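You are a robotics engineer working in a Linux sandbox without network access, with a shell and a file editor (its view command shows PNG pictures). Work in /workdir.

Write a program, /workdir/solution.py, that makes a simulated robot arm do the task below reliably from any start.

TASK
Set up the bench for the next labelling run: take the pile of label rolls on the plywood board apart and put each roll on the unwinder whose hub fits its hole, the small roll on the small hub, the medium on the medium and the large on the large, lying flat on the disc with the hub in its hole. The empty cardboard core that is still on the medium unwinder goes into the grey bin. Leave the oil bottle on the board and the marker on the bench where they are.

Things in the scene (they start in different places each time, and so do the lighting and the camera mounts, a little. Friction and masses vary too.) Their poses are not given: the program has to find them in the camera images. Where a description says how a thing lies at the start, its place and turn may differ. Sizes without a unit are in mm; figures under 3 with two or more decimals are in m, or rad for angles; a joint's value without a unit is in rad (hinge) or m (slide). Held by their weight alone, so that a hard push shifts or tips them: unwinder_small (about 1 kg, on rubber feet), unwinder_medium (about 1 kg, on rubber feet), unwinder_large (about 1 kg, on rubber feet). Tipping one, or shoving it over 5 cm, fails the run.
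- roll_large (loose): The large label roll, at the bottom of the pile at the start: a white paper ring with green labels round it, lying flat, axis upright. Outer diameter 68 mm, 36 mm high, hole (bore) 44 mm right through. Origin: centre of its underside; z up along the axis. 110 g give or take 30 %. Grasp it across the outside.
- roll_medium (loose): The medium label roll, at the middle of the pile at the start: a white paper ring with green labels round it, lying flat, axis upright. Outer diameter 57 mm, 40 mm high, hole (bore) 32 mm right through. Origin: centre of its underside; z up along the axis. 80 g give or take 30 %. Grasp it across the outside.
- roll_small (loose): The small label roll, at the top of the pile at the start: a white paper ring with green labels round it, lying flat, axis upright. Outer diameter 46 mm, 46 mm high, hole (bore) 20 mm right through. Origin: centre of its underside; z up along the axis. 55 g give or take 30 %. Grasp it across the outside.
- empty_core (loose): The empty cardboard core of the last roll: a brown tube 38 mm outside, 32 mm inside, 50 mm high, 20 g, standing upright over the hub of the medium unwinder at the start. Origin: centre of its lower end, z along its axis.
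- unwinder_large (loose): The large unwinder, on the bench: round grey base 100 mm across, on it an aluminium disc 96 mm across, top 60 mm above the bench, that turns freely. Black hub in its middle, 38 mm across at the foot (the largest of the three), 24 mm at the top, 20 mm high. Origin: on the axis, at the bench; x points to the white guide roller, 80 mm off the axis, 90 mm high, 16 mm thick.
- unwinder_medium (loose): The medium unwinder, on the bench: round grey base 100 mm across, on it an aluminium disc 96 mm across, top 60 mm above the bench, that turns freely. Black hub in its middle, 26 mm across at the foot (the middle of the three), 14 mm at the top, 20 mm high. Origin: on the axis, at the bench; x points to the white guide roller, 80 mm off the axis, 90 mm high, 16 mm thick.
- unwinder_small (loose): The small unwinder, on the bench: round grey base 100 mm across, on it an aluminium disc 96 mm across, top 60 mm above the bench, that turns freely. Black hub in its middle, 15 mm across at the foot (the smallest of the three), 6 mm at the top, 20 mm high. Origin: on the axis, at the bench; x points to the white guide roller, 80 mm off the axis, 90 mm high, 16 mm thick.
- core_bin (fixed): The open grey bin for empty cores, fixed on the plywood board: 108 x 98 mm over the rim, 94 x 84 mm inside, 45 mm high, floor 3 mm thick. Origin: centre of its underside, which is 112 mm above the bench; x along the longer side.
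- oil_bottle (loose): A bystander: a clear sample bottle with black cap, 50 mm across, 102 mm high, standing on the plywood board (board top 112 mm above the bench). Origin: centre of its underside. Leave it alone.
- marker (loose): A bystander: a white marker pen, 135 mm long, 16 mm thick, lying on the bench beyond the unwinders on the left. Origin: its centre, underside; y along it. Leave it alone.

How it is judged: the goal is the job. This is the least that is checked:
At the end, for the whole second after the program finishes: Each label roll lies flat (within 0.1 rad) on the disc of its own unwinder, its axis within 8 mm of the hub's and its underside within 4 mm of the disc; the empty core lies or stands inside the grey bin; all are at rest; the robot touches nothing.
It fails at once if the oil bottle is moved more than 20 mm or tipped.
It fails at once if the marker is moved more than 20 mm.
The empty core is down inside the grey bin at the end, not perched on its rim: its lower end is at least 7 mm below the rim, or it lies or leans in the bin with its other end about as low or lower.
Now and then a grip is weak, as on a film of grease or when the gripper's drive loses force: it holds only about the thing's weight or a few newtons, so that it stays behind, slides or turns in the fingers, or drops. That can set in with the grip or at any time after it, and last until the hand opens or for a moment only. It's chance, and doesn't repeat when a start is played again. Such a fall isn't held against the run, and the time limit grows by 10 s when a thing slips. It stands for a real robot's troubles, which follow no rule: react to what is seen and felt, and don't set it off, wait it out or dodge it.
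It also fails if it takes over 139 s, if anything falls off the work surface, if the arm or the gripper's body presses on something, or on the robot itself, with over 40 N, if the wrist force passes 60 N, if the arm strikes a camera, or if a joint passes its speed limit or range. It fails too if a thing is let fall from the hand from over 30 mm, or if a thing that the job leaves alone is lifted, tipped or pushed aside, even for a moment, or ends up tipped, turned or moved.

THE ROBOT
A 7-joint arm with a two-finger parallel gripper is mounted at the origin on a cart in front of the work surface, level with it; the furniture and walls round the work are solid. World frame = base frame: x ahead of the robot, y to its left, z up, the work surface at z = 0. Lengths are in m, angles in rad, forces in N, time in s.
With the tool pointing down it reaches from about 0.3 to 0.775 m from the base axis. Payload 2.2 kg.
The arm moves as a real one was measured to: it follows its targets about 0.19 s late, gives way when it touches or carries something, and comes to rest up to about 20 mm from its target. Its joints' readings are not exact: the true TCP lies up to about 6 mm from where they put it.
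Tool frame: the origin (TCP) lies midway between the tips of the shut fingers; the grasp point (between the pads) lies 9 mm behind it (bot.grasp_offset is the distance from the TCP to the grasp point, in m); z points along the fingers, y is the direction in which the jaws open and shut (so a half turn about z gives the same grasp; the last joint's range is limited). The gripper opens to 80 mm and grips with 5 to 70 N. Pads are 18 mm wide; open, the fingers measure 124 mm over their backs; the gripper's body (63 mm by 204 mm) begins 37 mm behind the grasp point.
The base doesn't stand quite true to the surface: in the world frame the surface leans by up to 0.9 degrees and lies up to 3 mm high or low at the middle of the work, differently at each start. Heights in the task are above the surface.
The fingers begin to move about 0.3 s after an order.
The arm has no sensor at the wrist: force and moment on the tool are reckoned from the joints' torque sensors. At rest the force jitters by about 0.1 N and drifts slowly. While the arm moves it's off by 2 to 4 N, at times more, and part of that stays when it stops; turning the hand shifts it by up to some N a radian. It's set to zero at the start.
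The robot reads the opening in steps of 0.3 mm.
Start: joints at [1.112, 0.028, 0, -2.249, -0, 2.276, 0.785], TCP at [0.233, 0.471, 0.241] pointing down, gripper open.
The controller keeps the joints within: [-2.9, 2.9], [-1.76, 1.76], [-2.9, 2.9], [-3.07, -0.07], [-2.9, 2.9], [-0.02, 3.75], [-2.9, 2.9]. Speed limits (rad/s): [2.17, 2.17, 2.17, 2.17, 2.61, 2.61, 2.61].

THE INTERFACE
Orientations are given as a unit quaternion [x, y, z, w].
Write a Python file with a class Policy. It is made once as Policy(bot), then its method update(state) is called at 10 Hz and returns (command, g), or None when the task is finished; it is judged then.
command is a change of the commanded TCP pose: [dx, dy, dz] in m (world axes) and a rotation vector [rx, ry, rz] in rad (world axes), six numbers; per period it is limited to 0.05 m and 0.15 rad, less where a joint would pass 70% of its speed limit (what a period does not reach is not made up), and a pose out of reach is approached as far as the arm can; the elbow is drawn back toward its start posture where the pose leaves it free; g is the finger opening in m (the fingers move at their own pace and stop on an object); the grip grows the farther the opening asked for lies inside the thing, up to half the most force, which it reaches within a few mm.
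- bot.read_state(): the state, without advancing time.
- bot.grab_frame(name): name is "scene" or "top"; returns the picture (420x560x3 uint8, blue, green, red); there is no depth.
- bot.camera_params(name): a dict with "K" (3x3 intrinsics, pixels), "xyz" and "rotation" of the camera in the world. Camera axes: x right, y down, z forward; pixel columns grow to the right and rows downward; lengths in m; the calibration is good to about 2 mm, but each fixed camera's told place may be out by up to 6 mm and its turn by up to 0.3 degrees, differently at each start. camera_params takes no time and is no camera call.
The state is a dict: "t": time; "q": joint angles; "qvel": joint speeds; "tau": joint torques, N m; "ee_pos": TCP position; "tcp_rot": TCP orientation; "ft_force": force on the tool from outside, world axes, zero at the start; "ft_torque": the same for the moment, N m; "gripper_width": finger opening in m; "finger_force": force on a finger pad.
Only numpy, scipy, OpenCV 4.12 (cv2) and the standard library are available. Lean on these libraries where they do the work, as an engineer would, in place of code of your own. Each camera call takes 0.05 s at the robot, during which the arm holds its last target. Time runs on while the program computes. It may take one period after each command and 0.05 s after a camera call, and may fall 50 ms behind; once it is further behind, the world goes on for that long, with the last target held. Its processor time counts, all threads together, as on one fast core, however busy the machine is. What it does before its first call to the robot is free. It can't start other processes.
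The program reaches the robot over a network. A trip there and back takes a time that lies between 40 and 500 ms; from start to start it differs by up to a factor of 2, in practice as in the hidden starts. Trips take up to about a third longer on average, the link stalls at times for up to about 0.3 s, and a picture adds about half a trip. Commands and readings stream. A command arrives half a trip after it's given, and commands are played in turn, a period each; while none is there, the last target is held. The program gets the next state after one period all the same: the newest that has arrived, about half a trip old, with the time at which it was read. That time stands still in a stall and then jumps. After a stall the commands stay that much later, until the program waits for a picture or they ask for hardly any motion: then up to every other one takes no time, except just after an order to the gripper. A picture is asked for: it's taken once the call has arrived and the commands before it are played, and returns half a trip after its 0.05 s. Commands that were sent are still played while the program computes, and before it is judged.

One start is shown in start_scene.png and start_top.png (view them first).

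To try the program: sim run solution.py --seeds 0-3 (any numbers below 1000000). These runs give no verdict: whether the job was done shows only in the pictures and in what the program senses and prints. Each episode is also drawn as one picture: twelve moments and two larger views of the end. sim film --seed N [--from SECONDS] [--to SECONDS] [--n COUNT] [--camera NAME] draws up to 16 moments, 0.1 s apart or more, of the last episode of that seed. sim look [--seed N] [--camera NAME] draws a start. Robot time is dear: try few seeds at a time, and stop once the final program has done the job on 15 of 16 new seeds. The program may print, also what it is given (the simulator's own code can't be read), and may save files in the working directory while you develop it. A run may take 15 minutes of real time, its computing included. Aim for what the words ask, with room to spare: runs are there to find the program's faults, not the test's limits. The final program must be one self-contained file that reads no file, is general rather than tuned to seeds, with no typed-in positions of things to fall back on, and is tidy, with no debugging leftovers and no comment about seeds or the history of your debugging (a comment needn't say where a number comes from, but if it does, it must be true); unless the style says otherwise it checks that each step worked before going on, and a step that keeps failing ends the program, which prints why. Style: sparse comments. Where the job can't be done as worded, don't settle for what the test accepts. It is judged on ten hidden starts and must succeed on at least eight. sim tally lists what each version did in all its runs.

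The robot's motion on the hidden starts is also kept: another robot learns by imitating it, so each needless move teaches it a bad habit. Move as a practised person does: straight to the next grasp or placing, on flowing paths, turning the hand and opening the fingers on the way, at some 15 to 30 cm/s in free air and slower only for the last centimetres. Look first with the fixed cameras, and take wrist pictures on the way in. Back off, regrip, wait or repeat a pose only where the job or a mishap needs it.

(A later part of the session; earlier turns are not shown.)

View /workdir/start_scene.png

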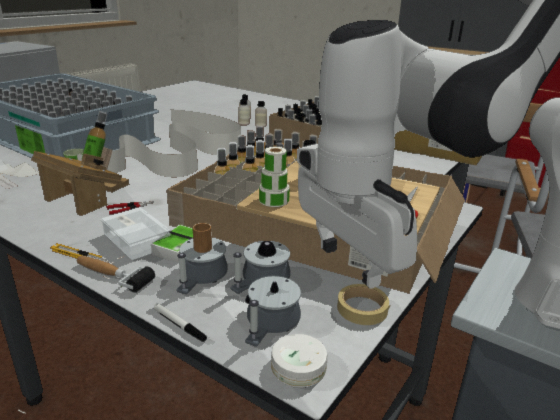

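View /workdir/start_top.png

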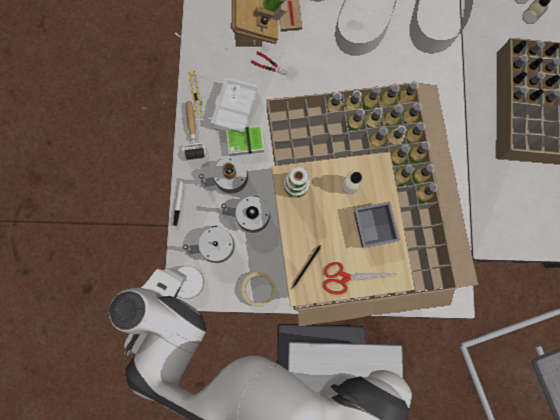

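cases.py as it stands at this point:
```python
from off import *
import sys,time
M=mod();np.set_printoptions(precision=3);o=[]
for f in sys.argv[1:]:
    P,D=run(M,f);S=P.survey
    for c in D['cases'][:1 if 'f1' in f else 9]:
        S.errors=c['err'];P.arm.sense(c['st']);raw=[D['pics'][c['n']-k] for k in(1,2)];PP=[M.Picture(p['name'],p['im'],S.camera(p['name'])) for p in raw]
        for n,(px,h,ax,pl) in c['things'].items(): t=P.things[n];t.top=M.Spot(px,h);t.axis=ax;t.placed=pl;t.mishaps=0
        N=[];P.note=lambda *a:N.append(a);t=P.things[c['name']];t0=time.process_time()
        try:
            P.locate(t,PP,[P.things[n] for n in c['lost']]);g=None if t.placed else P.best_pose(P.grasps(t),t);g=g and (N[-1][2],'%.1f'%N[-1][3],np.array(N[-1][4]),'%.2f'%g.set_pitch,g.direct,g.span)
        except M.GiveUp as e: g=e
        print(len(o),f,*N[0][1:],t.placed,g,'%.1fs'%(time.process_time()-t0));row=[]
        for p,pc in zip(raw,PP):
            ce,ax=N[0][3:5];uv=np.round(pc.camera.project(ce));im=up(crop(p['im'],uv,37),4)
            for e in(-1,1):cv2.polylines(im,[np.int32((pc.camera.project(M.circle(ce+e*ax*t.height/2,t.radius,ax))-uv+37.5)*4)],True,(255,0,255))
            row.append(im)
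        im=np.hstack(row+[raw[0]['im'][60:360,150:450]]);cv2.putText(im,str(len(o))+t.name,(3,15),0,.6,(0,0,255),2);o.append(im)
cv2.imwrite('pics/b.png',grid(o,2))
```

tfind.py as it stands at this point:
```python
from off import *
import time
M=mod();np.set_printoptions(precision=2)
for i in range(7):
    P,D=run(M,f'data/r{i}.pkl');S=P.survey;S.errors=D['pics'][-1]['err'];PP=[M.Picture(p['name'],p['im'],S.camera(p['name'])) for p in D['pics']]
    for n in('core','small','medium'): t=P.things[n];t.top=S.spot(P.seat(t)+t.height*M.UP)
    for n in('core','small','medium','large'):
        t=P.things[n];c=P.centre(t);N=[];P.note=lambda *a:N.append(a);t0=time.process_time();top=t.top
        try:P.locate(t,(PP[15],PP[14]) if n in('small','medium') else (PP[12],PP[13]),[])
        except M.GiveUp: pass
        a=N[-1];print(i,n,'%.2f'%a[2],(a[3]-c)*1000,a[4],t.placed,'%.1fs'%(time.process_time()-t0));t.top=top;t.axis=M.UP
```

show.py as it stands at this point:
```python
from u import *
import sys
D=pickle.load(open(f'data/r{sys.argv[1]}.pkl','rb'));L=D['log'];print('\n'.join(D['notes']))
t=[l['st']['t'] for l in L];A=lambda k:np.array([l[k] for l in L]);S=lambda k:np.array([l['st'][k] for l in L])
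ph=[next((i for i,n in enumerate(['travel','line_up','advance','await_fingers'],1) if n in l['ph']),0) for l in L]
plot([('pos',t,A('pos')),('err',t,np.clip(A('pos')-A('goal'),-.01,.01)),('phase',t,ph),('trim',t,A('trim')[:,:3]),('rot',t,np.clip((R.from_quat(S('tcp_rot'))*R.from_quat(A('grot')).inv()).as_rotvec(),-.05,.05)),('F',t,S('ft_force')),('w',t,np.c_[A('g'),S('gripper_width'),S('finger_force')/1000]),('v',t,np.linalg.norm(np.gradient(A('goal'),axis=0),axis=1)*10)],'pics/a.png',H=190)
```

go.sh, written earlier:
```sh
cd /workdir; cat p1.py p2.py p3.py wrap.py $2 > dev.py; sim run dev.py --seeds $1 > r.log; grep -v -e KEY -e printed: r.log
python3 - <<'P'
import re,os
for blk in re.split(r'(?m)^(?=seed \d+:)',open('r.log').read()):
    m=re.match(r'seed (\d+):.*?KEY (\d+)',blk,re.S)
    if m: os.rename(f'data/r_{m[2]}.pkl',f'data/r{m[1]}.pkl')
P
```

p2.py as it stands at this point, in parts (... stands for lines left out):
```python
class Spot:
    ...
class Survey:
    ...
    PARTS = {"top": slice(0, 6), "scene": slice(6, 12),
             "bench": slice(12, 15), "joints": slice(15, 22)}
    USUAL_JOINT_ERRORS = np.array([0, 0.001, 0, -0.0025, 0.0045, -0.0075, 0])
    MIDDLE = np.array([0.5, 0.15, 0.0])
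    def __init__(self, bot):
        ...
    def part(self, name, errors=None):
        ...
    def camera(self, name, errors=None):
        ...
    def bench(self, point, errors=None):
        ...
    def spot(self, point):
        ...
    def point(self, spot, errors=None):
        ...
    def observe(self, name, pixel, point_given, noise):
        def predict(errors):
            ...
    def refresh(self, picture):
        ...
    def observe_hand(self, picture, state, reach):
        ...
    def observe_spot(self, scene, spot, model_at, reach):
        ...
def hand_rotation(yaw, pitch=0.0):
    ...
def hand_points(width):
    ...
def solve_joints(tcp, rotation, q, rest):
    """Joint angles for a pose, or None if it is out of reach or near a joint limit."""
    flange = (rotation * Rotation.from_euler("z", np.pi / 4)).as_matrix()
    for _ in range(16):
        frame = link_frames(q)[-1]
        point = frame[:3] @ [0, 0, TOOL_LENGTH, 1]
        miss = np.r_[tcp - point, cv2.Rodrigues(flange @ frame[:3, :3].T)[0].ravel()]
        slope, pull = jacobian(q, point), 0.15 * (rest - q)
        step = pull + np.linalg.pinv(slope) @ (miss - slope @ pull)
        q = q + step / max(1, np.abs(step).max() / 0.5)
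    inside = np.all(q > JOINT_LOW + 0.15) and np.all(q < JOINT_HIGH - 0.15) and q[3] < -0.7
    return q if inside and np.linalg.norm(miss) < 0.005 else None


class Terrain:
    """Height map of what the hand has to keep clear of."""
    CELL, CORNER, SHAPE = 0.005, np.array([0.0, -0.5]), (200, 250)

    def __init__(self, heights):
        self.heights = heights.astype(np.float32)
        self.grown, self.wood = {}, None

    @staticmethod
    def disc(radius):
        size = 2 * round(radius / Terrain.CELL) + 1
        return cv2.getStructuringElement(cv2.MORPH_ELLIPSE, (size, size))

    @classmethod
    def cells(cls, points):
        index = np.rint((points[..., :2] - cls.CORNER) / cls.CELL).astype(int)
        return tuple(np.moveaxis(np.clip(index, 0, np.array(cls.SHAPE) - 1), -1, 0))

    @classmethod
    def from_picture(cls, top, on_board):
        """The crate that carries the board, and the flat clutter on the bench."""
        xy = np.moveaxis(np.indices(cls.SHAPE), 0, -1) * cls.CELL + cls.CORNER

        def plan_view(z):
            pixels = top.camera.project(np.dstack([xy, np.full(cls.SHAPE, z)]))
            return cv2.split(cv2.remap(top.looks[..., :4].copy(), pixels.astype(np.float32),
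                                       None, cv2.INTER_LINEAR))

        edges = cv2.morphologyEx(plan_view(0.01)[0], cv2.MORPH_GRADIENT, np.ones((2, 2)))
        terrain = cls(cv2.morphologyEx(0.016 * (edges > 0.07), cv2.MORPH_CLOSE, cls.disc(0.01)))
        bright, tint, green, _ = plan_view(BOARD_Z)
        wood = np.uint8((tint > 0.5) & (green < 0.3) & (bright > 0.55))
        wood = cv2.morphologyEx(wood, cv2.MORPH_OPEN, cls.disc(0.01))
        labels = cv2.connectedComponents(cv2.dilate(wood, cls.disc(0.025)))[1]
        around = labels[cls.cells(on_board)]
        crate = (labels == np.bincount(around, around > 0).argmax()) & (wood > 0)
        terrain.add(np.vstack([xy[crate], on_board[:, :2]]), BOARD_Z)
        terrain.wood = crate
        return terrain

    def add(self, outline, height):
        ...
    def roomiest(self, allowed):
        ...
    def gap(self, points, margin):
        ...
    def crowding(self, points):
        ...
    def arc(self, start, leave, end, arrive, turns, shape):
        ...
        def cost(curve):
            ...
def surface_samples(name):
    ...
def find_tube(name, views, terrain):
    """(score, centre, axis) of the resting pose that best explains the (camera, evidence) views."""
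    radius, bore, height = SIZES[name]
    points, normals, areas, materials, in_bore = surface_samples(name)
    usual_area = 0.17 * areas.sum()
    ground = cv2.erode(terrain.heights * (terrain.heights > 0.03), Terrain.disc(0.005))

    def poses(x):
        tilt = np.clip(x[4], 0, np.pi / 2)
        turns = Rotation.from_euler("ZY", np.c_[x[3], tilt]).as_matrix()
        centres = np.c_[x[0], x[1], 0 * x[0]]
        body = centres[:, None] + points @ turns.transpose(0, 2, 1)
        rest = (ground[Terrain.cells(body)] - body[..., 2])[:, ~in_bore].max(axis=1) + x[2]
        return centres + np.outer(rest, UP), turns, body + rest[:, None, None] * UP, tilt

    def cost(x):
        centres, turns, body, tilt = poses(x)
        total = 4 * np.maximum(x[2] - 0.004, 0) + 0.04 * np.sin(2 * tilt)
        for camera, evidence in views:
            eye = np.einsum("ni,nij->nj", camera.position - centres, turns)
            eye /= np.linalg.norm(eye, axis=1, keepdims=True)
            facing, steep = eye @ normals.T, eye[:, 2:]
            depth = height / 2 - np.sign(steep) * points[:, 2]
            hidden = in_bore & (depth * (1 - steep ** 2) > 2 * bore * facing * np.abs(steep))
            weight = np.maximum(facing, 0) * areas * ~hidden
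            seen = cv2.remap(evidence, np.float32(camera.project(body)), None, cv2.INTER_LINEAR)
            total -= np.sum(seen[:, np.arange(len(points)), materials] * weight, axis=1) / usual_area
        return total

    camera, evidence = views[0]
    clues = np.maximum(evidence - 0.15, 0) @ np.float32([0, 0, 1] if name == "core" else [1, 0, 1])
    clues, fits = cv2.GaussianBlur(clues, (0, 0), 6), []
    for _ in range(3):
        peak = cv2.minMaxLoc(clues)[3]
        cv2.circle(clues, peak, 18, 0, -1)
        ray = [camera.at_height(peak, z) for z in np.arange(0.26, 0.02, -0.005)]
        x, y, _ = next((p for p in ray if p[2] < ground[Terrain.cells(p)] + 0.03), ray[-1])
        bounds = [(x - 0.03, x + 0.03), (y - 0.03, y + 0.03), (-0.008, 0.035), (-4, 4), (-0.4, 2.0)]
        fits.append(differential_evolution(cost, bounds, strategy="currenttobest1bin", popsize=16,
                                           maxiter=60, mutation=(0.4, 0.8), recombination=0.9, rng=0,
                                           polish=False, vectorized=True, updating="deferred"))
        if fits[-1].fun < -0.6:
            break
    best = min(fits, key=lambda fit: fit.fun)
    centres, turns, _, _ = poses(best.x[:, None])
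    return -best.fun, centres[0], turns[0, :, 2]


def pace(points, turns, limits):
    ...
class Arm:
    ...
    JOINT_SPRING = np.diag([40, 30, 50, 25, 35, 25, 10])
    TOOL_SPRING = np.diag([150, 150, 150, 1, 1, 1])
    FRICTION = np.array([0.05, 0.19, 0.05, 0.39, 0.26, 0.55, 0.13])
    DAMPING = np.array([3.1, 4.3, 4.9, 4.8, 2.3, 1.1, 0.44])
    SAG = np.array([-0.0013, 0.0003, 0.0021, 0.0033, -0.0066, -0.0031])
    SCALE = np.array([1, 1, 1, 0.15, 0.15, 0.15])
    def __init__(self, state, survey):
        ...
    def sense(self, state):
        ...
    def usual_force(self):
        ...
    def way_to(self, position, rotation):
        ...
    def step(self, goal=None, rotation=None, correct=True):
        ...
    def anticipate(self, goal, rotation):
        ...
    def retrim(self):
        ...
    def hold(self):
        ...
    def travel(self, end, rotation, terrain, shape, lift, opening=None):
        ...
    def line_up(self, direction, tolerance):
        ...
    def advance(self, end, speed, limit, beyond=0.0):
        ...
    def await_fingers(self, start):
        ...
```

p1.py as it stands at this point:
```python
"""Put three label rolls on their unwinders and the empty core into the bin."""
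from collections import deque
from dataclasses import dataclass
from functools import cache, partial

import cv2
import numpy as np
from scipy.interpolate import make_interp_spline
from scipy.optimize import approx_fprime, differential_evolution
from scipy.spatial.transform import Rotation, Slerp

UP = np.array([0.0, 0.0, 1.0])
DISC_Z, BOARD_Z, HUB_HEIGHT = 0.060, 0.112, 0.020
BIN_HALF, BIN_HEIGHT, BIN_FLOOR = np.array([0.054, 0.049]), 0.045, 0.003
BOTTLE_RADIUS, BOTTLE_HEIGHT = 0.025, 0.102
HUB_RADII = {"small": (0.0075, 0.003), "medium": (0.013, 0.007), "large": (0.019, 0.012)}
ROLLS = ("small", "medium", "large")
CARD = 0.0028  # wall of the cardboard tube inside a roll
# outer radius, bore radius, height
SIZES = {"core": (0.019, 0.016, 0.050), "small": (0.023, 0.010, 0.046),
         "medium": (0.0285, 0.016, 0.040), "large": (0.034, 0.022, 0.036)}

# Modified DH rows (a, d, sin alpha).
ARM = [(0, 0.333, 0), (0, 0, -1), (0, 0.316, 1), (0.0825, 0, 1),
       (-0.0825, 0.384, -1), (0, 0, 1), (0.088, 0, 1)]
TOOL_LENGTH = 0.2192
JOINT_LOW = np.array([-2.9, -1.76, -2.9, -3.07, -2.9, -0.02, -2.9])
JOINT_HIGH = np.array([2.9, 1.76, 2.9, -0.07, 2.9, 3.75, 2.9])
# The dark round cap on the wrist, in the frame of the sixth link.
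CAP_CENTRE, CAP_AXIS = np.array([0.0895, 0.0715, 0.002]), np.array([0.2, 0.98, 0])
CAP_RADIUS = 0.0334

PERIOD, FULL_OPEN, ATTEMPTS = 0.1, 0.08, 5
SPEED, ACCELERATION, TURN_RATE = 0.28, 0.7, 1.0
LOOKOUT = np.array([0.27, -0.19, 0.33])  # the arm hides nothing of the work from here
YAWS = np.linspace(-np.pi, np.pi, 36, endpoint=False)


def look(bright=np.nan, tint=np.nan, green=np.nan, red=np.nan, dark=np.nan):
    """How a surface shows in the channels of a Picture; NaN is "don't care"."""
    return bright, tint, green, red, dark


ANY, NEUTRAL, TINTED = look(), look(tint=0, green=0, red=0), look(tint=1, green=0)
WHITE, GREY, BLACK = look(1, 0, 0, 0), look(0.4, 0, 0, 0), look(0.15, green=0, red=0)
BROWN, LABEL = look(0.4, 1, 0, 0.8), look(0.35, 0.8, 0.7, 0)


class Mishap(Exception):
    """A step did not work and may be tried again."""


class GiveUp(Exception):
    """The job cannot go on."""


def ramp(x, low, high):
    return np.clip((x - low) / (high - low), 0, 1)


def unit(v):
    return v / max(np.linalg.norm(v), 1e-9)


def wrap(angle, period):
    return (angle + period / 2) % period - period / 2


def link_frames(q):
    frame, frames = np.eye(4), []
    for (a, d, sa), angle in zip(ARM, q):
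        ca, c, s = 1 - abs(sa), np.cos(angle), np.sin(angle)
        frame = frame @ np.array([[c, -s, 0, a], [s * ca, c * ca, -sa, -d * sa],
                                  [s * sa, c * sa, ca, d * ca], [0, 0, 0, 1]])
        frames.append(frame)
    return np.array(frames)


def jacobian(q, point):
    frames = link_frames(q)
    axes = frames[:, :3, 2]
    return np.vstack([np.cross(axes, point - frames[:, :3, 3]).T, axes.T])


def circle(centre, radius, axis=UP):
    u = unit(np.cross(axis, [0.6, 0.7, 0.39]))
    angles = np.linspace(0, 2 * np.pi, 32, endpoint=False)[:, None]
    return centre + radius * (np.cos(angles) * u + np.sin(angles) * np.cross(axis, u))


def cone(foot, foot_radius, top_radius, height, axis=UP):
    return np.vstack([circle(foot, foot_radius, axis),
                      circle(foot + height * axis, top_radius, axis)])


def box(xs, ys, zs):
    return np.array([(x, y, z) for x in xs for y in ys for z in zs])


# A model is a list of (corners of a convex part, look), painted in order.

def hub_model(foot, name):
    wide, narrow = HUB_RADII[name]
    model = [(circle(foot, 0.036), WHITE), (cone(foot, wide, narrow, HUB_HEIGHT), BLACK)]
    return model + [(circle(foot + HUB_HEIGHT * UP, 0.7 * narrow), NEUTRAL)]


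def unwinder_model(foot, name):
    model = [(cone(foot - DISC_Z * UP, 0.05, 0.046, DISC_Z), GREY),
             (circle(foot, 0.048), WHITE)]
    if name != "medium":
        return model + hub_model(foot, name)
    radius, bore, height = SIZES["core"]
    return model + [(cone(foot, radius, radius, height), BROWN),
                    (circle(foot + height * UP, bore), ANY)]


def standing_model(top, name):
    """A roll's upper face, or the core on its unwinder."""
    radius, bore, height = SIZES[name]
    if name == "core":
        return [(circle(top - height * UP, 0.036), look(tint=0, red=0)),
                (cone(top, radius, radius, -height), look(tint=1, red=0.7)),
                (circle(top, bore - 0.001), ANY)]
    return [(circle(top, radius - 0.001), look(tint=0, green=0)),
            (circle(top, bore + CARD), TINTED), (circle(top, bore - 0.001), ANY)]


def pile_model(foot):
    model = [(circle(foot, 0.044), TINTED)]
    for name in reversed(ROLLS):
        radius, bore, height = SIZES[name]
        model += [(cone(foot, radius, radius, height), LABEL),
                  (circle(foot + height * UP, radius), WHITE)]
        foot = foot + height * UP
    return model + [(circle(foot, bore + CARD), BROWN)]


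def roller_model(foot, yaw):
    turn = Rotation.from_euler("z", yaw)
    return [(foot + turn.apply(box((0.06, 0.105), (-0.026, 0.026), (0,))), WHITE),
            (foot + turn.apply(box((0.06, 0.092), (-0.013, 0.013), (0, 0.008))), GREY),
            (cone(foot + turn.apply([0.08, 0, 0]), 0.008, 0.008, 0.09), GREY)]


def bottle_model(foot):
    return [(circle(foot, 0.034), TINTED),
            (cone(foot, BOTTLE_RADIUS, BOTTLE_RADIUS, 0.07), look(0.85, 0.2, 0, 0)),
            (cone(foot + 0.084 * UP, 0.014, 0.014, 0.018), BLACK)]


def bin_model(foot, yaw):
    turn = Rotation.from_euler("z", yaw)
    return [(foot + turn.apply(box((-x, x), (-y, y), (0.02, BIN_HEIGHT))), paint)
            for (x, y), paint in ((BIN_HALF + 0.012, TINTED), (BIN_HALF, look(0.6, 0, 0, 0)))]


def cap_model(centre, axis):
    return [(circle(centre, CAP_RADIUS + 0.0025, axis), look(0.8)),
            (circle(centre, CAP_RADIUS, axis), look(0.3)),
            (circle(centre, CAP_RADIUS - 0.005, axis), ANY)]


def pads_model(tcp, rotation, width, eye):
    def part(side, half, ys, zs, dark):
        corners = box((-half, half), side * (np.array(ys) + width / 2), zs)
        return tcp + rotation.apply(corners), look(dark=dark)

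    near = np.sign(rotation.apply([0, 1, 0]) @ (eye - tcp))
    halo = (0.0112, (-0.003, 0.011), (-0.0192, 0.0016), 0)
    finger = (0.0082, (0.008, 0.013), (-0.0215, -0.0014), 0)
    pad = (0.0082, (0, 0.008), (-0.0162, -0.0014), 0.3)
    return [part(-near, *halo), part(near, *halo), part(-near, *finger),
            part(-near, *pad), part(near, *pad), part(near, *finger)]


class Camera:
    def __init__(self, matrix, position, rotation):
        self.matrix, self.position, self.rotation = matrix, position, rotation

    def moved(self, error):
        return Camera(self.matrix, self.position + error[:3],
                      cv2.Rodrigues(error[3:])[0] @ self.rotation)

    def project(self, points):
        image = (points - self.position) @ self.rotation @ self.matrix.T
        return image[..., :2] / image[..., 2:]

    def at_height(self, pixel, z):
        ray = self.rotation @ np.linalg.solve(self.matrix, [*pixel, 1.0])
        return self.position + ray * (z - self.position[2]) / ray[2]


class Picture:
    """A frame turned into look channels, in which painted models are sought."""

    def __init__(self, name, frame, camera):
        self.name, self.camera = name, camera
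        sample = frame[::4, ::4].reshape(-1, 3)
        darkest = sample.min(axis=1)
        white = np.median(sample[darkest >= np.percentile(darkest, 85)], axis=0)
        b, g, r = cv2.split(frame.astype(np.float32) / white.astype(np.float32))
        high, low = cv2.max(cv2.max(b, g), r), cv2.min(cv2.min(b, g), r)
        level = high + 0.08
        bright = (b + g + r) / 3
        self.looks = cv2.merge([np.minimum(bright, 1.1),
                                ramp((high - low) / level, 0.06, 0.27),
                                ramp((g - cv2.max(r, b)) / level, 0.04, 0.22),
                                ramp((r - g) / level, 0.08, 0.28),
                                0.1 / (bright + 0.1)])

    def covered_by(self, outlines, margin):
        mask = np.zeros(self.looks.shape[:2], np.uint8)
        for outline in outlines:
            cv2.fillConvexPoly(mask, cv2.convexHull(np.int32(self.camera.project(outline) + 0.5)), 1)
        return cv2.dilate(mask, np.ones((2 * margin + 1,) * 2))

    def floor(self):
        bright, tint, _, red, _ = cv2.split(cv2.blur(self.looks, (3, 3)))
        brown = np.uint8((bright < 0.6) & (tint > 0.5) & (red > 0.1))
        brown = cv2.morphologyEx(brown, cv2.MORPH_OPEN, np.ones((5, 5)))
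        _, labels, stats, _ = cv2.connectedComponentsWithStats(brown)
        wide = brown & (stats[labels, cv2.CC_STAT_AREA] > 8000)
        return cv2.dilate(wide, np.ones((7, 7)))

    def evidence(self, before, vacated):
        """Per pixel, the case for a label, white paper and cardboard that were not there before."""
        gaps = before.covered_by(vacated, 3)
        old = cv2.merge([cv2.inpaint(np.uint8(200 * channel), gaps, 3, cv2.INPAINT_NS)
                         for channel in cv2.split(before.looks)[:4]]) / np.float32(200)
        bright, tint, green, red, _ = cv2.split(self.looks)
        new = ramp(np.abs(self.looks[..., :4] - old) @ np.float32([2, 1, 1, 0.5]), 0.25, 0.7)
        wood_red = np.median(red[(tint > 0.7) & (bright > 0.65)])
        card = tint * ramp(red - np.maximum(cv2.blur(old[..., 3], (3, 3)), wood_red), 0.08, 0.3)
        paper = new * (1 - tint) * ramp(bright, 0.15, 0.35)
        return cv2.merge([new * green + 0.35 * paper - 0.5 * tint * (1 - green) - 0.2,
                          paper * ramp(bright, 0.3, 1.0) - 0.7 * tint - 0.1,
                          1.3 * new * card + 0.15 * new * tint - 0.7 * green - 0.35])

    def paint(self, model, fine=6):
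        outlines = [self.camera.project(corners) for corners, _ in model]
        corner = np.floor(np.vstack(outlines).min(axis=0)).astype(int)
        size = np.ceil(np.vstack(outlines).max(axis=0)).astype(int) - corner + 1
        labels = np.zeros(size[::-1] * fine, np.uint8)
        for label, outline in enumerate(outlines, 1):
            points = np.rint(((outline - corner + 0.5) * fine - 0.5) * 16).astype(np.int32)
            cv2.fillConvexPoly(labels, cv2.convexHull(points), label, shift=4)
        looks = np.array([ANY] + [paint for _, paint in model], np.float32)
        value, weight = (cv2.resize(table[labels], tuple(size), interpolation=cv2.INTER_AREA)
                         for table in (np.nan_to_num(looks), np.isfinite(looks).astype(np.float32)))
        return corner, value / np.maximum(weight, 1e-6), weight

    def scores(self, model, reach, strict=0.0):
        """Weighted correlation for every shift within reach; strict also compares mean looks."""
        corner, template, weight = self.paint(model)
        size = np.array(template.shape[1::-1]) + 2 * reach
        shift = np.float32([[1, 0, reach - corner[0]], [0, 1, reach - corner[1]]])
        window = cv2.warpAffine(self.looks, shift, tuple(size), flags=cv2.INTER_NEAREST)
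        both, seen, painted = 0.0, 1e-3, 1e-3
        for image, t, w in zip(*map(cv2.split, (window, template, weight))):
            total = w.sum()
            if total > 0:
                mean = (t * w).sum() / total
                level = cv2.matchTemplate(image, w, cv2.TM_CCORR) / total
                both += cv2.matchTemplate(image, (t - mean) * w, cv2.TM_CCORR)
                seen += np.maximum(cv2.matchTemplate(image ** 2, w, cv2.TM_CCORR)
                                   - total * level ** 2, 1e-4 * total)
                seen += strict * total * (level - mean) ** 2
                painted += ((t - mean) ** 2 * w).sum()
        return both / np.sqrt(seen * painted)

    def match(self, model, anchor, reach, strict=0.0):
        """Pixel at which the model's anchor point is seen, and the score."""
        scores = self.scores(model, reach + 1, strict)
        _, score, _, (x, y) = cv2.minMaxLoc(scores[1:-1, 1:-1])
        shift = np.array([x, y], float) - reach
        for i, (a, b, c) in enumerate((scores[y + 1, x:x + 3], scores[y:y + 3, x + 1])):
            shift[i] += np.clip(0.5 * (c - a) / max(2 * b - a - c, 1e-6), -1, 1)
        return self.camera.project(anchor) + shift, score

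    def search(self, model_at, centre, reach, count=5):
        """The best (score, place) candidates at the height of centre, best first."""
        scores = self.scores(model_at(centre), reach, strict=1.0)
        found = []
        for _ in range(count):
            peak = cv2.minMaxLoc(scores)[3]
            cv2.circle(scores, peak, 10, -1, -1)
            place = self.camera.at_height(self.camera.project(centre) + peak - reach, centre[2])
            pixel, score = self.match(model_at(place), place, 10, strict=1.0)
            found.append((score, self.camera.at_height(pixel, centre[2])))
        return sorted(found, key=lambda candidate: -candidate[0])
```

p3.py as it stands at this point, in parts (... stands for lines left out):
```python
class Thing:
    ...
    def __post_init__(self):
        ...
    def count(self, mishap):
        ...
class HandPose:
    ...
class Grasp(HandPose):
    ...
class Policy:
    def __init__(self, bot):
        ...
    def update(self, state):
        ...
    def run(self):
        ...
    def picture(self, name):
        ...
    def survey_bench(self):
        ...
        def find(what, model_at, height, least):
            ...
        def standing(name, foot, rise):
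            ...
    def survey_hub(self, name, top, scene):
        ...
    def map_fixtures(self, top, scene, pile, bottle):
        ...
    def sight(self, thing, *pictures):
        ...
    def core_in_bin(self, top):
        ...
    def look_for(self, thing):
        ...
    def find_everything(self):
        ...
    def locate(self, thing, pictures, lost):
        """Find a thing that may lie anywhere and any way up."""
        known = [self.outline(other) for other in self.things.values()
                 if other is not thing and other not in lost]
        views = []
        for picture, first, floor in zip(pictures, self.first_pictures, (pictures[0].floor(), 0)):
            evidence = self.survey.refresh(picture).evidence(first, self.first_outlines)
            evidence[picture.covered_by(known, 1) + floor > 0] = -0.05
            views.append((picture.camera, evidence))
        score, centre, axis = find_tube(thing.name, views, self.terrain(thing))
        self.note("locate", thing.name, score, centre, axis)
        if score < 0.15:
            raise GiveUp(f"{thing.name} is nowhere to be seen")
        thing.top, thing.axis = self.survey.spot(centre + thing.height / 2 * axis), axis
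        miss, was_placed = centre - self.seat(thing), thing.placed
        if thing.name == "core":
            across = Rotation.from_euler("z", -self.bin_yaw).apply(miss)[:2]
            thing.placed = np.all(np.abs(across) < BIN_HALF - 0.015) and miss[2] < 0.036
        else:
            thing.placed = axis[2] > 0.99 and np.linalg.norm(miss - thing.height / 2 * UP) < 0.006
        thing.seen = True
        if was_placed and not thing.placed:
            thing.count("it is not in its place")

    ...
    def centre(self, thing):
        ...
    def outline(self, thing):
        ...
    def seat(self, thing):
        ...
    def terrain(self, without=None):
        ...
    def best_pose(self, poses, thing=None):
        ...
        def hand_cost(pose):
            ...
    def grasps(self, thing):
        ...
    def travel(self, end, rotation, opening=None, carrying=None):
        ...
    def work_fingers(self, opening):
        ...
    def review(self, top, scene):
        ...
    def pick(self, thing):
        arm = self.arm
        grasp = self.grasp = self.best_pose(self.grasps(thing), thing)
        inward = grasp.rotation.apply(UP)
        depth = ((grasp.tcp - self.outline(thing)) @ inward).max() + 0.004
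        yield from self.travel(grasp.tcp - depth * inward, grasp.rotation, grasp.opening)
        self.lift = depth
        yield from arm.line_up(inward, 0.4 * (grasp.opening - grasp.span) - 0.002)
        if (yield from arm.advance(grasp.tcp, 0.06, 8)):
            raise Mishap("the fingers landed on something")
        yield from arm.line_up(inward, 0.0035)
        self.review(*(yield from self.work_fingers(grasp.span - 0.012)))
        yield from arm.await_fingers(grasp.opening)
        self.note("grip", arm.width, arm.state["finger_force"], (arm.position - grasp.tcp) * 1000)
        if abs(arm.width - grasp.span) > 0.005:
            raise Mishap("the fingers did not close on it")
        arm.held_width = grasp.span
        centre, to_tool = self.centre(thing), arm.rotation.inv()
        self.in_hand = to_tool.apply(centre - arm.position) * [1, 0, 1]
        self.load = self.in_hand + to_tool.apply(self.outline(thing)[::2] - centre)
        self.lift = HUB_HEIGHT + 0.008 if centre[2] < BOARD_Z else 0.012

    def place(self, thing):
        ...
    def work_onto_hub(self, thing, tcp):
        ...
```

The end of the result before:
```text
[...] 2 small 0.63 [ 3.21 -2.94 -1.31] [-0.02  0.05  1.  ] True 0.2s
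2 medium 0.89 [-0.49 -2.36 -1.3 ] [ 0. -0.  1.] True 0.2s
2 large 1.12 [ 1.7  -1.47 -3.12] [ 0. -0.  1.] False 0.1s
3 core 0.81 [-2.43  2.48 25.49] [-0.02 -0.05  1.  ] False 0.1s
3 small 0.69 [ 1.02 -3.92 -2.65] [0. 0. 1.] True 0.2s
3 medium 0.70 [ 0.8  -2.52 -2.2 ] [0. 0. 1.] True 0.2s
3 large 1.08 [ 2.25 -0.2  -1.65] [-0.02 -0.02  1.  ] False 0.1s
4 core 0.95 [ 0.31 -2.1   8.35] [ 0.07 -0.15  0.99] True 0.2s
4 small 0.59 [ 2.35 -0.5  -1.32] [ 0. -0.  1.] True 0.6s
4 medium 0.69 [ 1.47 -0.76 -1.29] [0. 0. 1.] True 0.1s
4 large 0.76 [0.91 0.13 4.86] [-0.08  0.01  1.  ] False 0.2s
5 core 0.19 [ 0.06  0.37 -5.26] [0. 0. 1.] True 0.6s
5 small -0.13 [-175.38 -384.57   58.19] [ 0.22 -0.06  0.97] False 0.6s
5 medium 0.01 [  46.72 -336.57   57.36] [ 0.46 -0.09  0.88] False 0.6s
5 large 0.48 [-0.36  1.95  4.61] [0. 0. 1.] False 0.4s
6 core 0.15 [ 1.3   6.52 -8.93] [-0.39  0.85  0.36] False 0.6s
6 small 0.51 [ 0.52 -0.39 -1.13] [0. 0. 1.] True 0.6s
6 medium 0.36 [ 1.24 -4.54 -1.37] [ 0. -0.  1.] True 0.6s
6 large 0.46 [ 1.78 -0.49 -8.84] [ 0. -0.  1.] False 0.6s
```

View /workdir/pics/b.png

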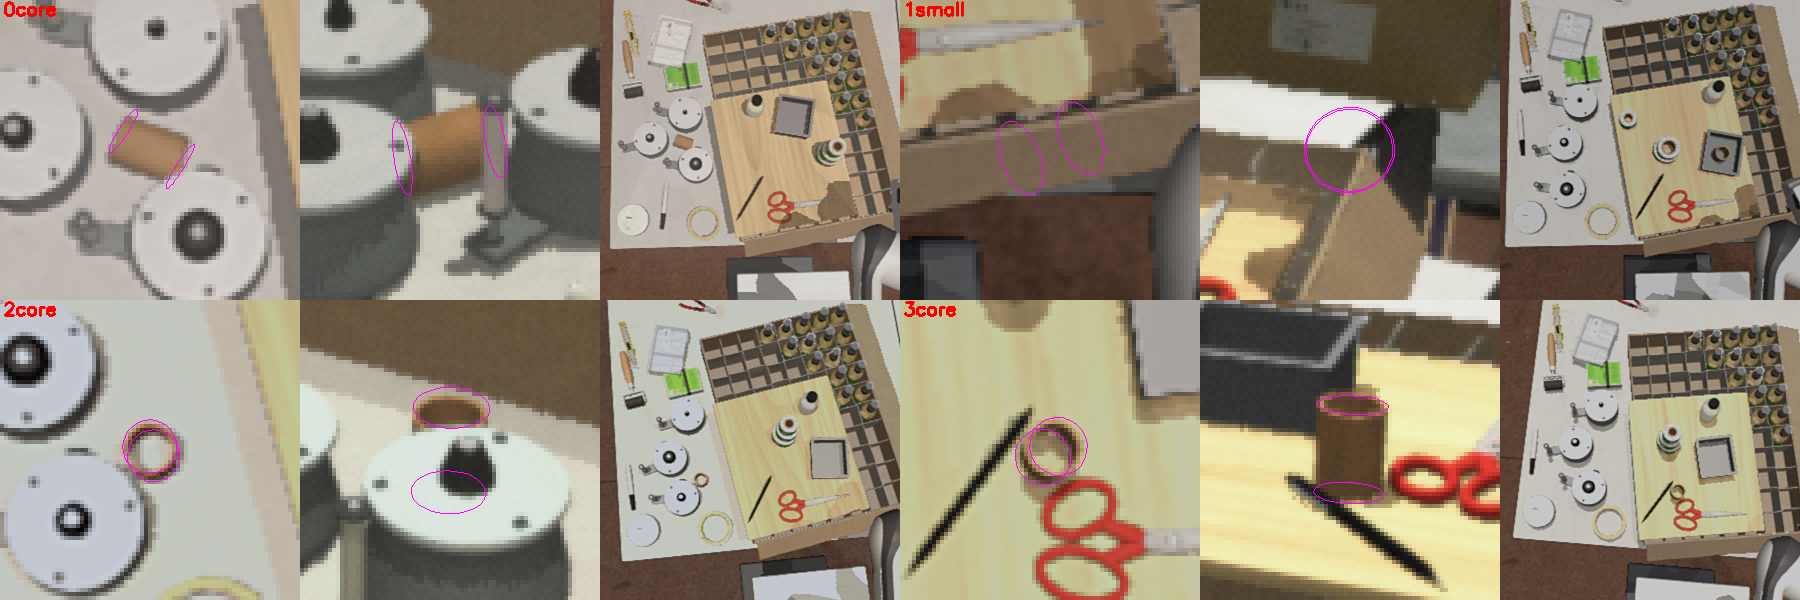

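```bash
cd /workdir; python3 - <<'E'
s=open('p2.py').read()
a=s.index("    camera, evidence = views[0]");b=s.index("        bounds = [(x")
s=s[:a]+'''    places, clues, fits = np.dstack([Terrain.grid(), ground + 0.025]), 1.0, []
    for camera, evidence in views:
        hints = np.maximum(evidence[..., np.unique(materials)].max(axis=2), 0)
        clues *= 0.02 + cv2.remap(cv2.GaussianBlur(hints, (0, 0), 6),
                                  np.float32(camera.project(places)), None, cv2.INTER_LINEAR)
    for _ in range(4):
        peak = cv2.minMaxLoc(clues)[3]
        cv2.circle(clues, peak, 9, 0, -1)
        x, y, _ = places[peak[::-1]]
'''+s[b:]
s=s.replace("4 * np.maximum(x[2] - 0.004, 0) + 0.04 * np.sin(2 * tilt)","0.25 * np.tanh(np.abs(x[2]) / 0.015) + 0.15 * np.sqrt(np.abs(np.sin(2 * tilt)))")
s=s.replace("        xy = np.moveaxis(np.indices(cls.SHAPE), 0, -1) * cls.CELL + cls.CORNER\n","        xy = cls.grid()\n")
s=s.replace('''    @classmethod
    def cells''','''    @classmethod
    def grid(cls):
        return np.moveaxis(np.indices(cls.SHAPE), 0, -1) * cls.CELL + cls.CORNER

    @classmethod
    def cells''')
s=s.replace("fun < -0.6","fun < -0.8")
open('p2.py','w').write(s)
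s=open('p1.py').read()
s=s.replace("        paper = new *","        card = np.maximum(card, (tint - old[..., 1]) * ramp(red, 0.05, 0.3) * ramp(bright, 0.75, 0.55))\n        paper = new *")
open('p1.py','w').write(s)
s=open('p3.py').read()
s=s.replace('''        thing.seen = True
        if was''','''        if axis[2] > 0.98 and thing.name != "core":
            self.sight(thing, pictures[0])
        thing.seen = True
        if was''').replace("None, 45","None, 80").replace("arm.advance(grasp.tcp, 0.06, 8)","arm.advance(grasp.tcp, 0.04 if thing.mishaps else 0.06, 8)")
open('p3.py','w').write(s)
E
python3 cases.py data/f1/*; python3 tfind.py
bash go.sh 7-10 fault.py; mkdir -p data/f2; for i in 7 8 9 10; do cp data/r$i.pkl data/f2; echo == $i; python3 show.py $i|grep -v -e obs -e sight; done; python3 cases.py data/f2/*
```

View /workdir/pics/b.png

```text
0 data/f1/r10.pkl core 1.5657270133725298 [0.532 0.307 0.019] [0.528 0.849 0.   ] False (array([2.585, 0.3  ]), '52.9', array([-0.042, -0.042, -0.062]), '0.00', True, 0.05) 0.2s
1 data/f1/r7.pkl small 0.6306965705912303 [0.26  0.466 0.023] [0. 0. 1.] False (array([1.396, 0.   ]), '1.0', array([0.005, 0.005, 0.005]), '0.00', True, 0.046) 0.4s
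2 data/f1/r8.pkl core -0.283274208862998 [0.221 0.354 0.03 ] [-0.268  0.726  0.633] False core is nowhere to be seen 0.5s
3 data/f1/r9.pkl core 1.4342893376186439 [0.385 0.075 0.137] [ 0. -0.  1.] False (array([1.047, 0.   ]), '1.1', array([0.025, 0.025, 0.025]), '0.00', True, 0.038) 0.1s
0 core 1.02 [-210.74  216.88   -3.64] [ 0. -0.  1.] False 0.2s
seed 7: ran (67.78 s, 3.44 s of it while the program computed)
  peaks (forces smoothed over 0.04 s; joint_speed as a share of its limit): {'wrist_N': 17.12, 'joint_speed': 0.5}
    core: it slipped out of the fingers
    small: it slipped out of the fingers
    small: the fingers landed on something
    small: the fingers landed on something
    small: the fingers landed on something
    small: the fingers landed on something
    Stopped: small failed 5 times, last because the fingers landed on something.
seed 8: ran (12.72 s, 2.17 s of it while the program computed)
  peaks (forces smoothed over 0.04 s; joint_speed as a share of its limit): {'wrist_N': 2.16, 'joint_speed': 0.39}
    core: it slipped out of the fingers
    Stopped: core is nowhere to be seen.
seed 9: ran (53.78 s, 2.73 s of it while the program computed)
  peaks (forces smoothed over 0.04 s; joint_speed as a share of its limit): {'wrist_N': 8.74, 'joint_speed': 0.5}
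    core: it slipped out of the fingers
    small: it slipped out of the fingers
    small: the fingers did not close on it
    small: the fingers did not close on it
    small: the fingers did not close on it
    small: the fingers did not close on it
    Stopped: small failed 5 times, last because the fingers did not close on it.
seed 10: ran (44.1 s, 2.98 s of it while the program computed)
  peaks (forces smoothed over 0.04 s; joint_speed as a share of its limit): {'wrist_N': 27.08, 'joint_speed': 0.5}
    core: it slipped out of the fingers
    core: the fingers landed on something
    core: the fingers landed on something
    core: the fingers landed on something
    core: the fingers landed on something
    Stopped: core failed 5 times, last because the fingers landed on something.
seed 7 drawn, picture: /workdir/pics/film_41_7.png
seed 8 drawn, picture: /workdir/pics/film_41_8.png
seed 9 drawn, picture: /workdir/pics/film_41_9.png
seed 10 drawn, picture: /workdir/pics/film_41_10.png
4 run
== 7
  0.0 pose [0.514 0.353 0.087] [1.571 0.   ] 0.890 [0.027 0.027 0.027]
  5.3 grip 0.036 34.885 [-1.16   0.685  0.607]
  5.3 pose [ 0.464 -0.07   0.141] [1.92 0.  ] 1.999 [ 0.029  0.002 -0.016]
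  5.6 DROP 4
  6.7 pose [0.515 0.351 0.088] [1.92 0.  ] 0.465 [0.028 0.028 0.008]
 10.3 grip 0.038 34.889 [-0.209  1.515  0.155]
 10.3 pose [ 0.463 -0.069  0.141] [1.92 0.  ] 3.587 [ 0.029 -0.016 -0.016]
 15.0 placed True [-0.182 -0.184 -4.657] [-1.147 -0.     0.168]
 15.1 bin 0
 15.8 pose [0.474 0.074 0.209] [1.92 0.  ] 0.036 [0.061 0.021 0.021]
 18.2 bin 87
 19.0 grip 0.044 34.852 [-0.261 -0.543 -0.737]
 19.0 pose [0.635 0.308 0.084] [2.094 0.   ] 0.228 [0.024 0.024 0.018]
 19.2 DROP 4
 20.4 pose [ 0.27 -0.19  0.33] [1.92 0.  ] 0.129 [0.251 0.218 0.218]
 23.5 bin 135
 23.5 locate small 0.630 [0.26  0.468 0.023] [0. 0. 1.]
 23.5 pose [0.26  0.468 0.021] [1.92 0.  ] 0.496 [0.005 0.005 0.005]
 32.7 pose [ 0.27 -0.19  0.33] [1.92 0.  ] 0.017 [0.251 0.218 0.218]
 36.2 bin 137
 36.2 locate small 0.632 [0.26  0.45  0.023] [ 0. -0.  1.]
 36.2 pose [0.26  0.45  0.021] [1.92 0.  ] 0.483 [0.005 0.005 0.005]
 43.8 pose [ 0.27 -0.19  0.33] [1.92 0.  ] 0.017 [0.251 0.218 0.218]
 47.4 bin 136
 47.4 locate small 0.631 [0.26  0.467 0.023] [0. 0. 1.]
 47.4 pose [0.26  0.467 0.021] [1.92 0.  ] 0.507 [0.005 0.005 0.005]
 54.7 pose [ 0.27 -0.19  0.33] [1.92 0.  ] 0.017 [0.251 0.218 0.218]
 58.3 bin 136
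 58.3 locate small 0.634 [0.26  0.466 0.023] [0. 0. 1.]
 58.3 pose [0.26  0.466 0.021] [1.92 0.  ] 0.500 [0.005 0.005 0.005]
== 8
  0.0 pose [0.39  0.336 0.087] [1.571 0.   ] 0.692 [0.027 0.027 0.027]
  5.1 grip 0.036 34.968 [-1.344 -0.944  1.086]
  5.1 pose [ 0.445 -0.074  0.141] [1.571 0.   ] 1.913 [ 0.029  0.002 -0.016]
  5.9 DROP 9
  7.6 pose [ 0.27 -0.19  0.33] [1.571 0.   ] 0.086 [0.218 0.218 0.218]
  9.7 locate core -0.283 [0.22  0.356 0.03 ] [-0.274  0.73   0.627]
== 9
  0.0 pose [0.509 0.368 0.085] [2.094 0.   ] 0.816 [0.025 0.025 0.025]
  5.1 grip 0.037 34.998 [-1.432  0.643 -0.359]
  5.1 pose [ 0.49  -0.021  0.14 ] [1.047 0.   ] 5.966 [ 0.028 -0.017 -0.032]
  6.6 DROP 16
  8.3 pose [ 0.27 -0.19  0.33] [1.571 0.   ] 0.493 [0.218 0.218 0.218]
 10.6 locate core 1.436 [0.385 0.074 0.137] [ 0. -0.  1.]
 10.6 pose [0.385 0.074 0.137] [2.618 0.   ] 1.341 [0.025 0.025 0.025]
 15.9 grip 0.036 34.997 [-0.864  0.186  0.688]
 15.9 pose [ 0.49  -0.021  0.141] [1.047 0.   ] 6.239 [ 0.029 -0.016 -0.031]
 20.0 placed True [ 0.013 -0.045 -0.363] [-1.612  0.     0.841]
 20.1 bin 0
 20.6 pose [0.525 0.106 0.208] [1.745 0.   ] 0.735 [0.067 0.021 0.021]
 23.1 bin 88
 23.9 grip 0.045 34.990 [-0.738  0.578 -0.573]
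 23.9 pose [0.628 0.303 0.079] [1.92 0.  ] 0.330 [0.019 0.019 0.019]
 25.3 DROP 15
 28.4 pose [ 0.27 -0.19  0.33] [1.92 0.  ] 0.026 [0.218 0.218 0.218]
 31.8 bin 146
 31.8 locate small 0.344 [0.608 0.322 0.093] [0. 0. 1.]
 31.8 pose [0.608 0.322 0.091] [2.094 0.   ] 0.196 [0.031 0.031 0.031]
 38.7 grip 0.035 0.161 [ 0.696 -0.118  0.38 ]
 40.7 pose [0.608 0.321 0.091] [2.094 0.   ] 0.057 [0.031 0.031 0.031]
 43.3 grip 0.035 0.308 [-0.11   0.283  0.128]
 45.3 pose [0.608 0.321 0.091] [2.094 0.   ] 0.056 [0.031 0.031 0.031]
 47.9 grip 0.034 0.235 [-0.26   0.611  0.519]
 49.9 pose [0.608 0.321 0.091] [2.094 0.   ] 0.056 [0.031 0.031 0.031]
 52.4 grip 0.035 0.555 [0.142 0.476 0.564]
== 10
  0.0 pose [0.538 0.401 0.088] [1.92 0.  ] 0.989 [0.028 0.028 0.008]
  5.2 grip 0.036 34.987 [-0.856  0.115 -0.657]
  5.2 pose [ 0.572 -0.005  0.141] [0.873 0.   ] 3.706 [ 0.029  0.002 -0.016]
  5.5 DROP 5
  6.9 pose [ 0.27 -0.19  0.33] [1.571 0.   ] 0.341 [0.218 0.218 0.218]
  9.7 locate core 1.500 [0.535 0.32  0.019] [-0.048  0.999  0.   ]
  9.7 pose [0.535 0.32  0.02 ] [0.048 0.   ] 52.998 [-0.04  -0.046 -0.06 ]
 15.8 pose [ 0.27 -0.19  0.33] [-1.047  0.   ] 1.002 [0.218 0.218 0.218]
 19.2 locate core 1.507 [0.536 0.319 0.019] [-0.208  0.978  0.   ]
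 19.2 pose [0.536 0.319 0.013] [-1.361  0.   ] 53.987 [-0.047 -0.047 -0.049]
 25.4 pose [ 0.27 -0.19  0.33] [-1.396  0.   ] 0.033 [0.218 0.218 0.218]
 28.6 locate core 1.510 [0.536 0.319 0.019] [-0.208  0.978  0.   ]
 28.6 pose [0.536 0.319 0.013] [-1.361  0.   ] 53.760 [-0.047 -0.047 -0.049]
 34.8 pose [ 0.27 -0.19  0.33] [-1.396  0.   ] 0.033 [0.218 0.218 0.218]
 38.0 locate core 1.513 [0.536 0.319 0.019] [-0.207  0.978  0.   ]
 38.0 pose [0.536 0.319 0.013] [-1.362  0.   ] 53.765 [-0.047 -0.047 -0.049]
0 data/f2/r10.pkl core 1.5003987101272087 [0.535 0.32  0.019] [-0.048  0.999  0.   ] False (array([0.048, 0.   ]), '52.6', array([-0.04 , -0.046, -0.06 ]), '0.00', True, 0.05) 0.2s
1 data/f2/r10.pkl core 1.5074947329046338 [0.536 0.319 0.019] [-0.208  0.978  0.   ] False (array([1.78, 0.  ]), '54.3', array([-0.047, -0.047, -0.049]), '0.00', True, 0.038) 0.2s
2 data/f2/r10.pkl core 1.5095523133598792 [0.536 0.319 0.019] [-0.208  0.978  0.   ] False (array([-1.361,  0.   ]), '55.7', array([-0.047, -0.047, -0.049]), '0.00', True, 0.038) 0.5s
3 data/f2/r10.pkl core 1.5130328194739717 [0.536 0.319 0.019] [-0.207  0.978  0.   ] False (array([-1.362,  0.   ]), '55.7', array([-0.047, -0.047, -0.049]), '0.00', True, 0.038) 0.4s
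4 data/f2/r7.pkl small 0.6299923571229925 [0.26  0.468 0.023] [0. 0. 1.] False (array([1.396, 0.   ]), '1.0', array([0.005, 0.005, 0.005]), '0.00', True, 0.046) 0.5s
5 data/f2/r7.pkl small 0.6319292376117811 [0.26  0.45  0.023] [ 0. -0.  1.] False (array([1.92, 0.  ]), '1.1', array([0.005, 0.005, 0.005]), '0.00', True, 0.046) 0.3s
6 data/f2/r7.pkl small 0.6306768766573649 [0.26  0.467 0.023] [0. 0. 1.] False (array([1.396, 0.   ]), '1.0', array([0.005, 0.005, 0.005]), '0.00', True, 0.046) 0.5s
7 data/f2/r7.pkl small 0.6342882177947562 [0.26  0.466 0.023] [0. 0. 1.] False (array([1.396, 0.   ]), '1.0', array([0.005, 0.005, 0.005]), '0.00', True, 0.046) 0.4s
8 data/f2/r8.pkl core -0.2825218546199178 [0.22  0.356 0.03 ] [-0.274  0.73   0.627] False core is nowhere to be seen 0.7s
9 data/f2/r9.pkl core 1.4363838764464667 [0.385 0.074 0.137] [ 0. -0.  1.] False (array([1.047, 0.   ]), '1.1', array([0.025, 0.025, 0.025]), '0.00', True, 0.038) 0.2s
10 data/f2/r9.pkl small 0.3440900776675764 [0.608 0.322 0.093] [0. 0. 1.] False (array([2.094, 0.   ]), '0.8', array([0.031, 0.031, 0.031]), '0.00', True, 0.046) 0.8s
Traceback (most recent call last):
  File "/workdir/tfind.py", line 11, in <module>
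    a=N[-1];print(i,n,'%.2f'%a[2],(a[3]-c)*1000,a[4],t.placed,'%.1fs'%(time.process_time()-t0));t.top=top;t.axis=M.UP
                      ~~~~~~^~~~~
TypeError: must be real number, not str
```

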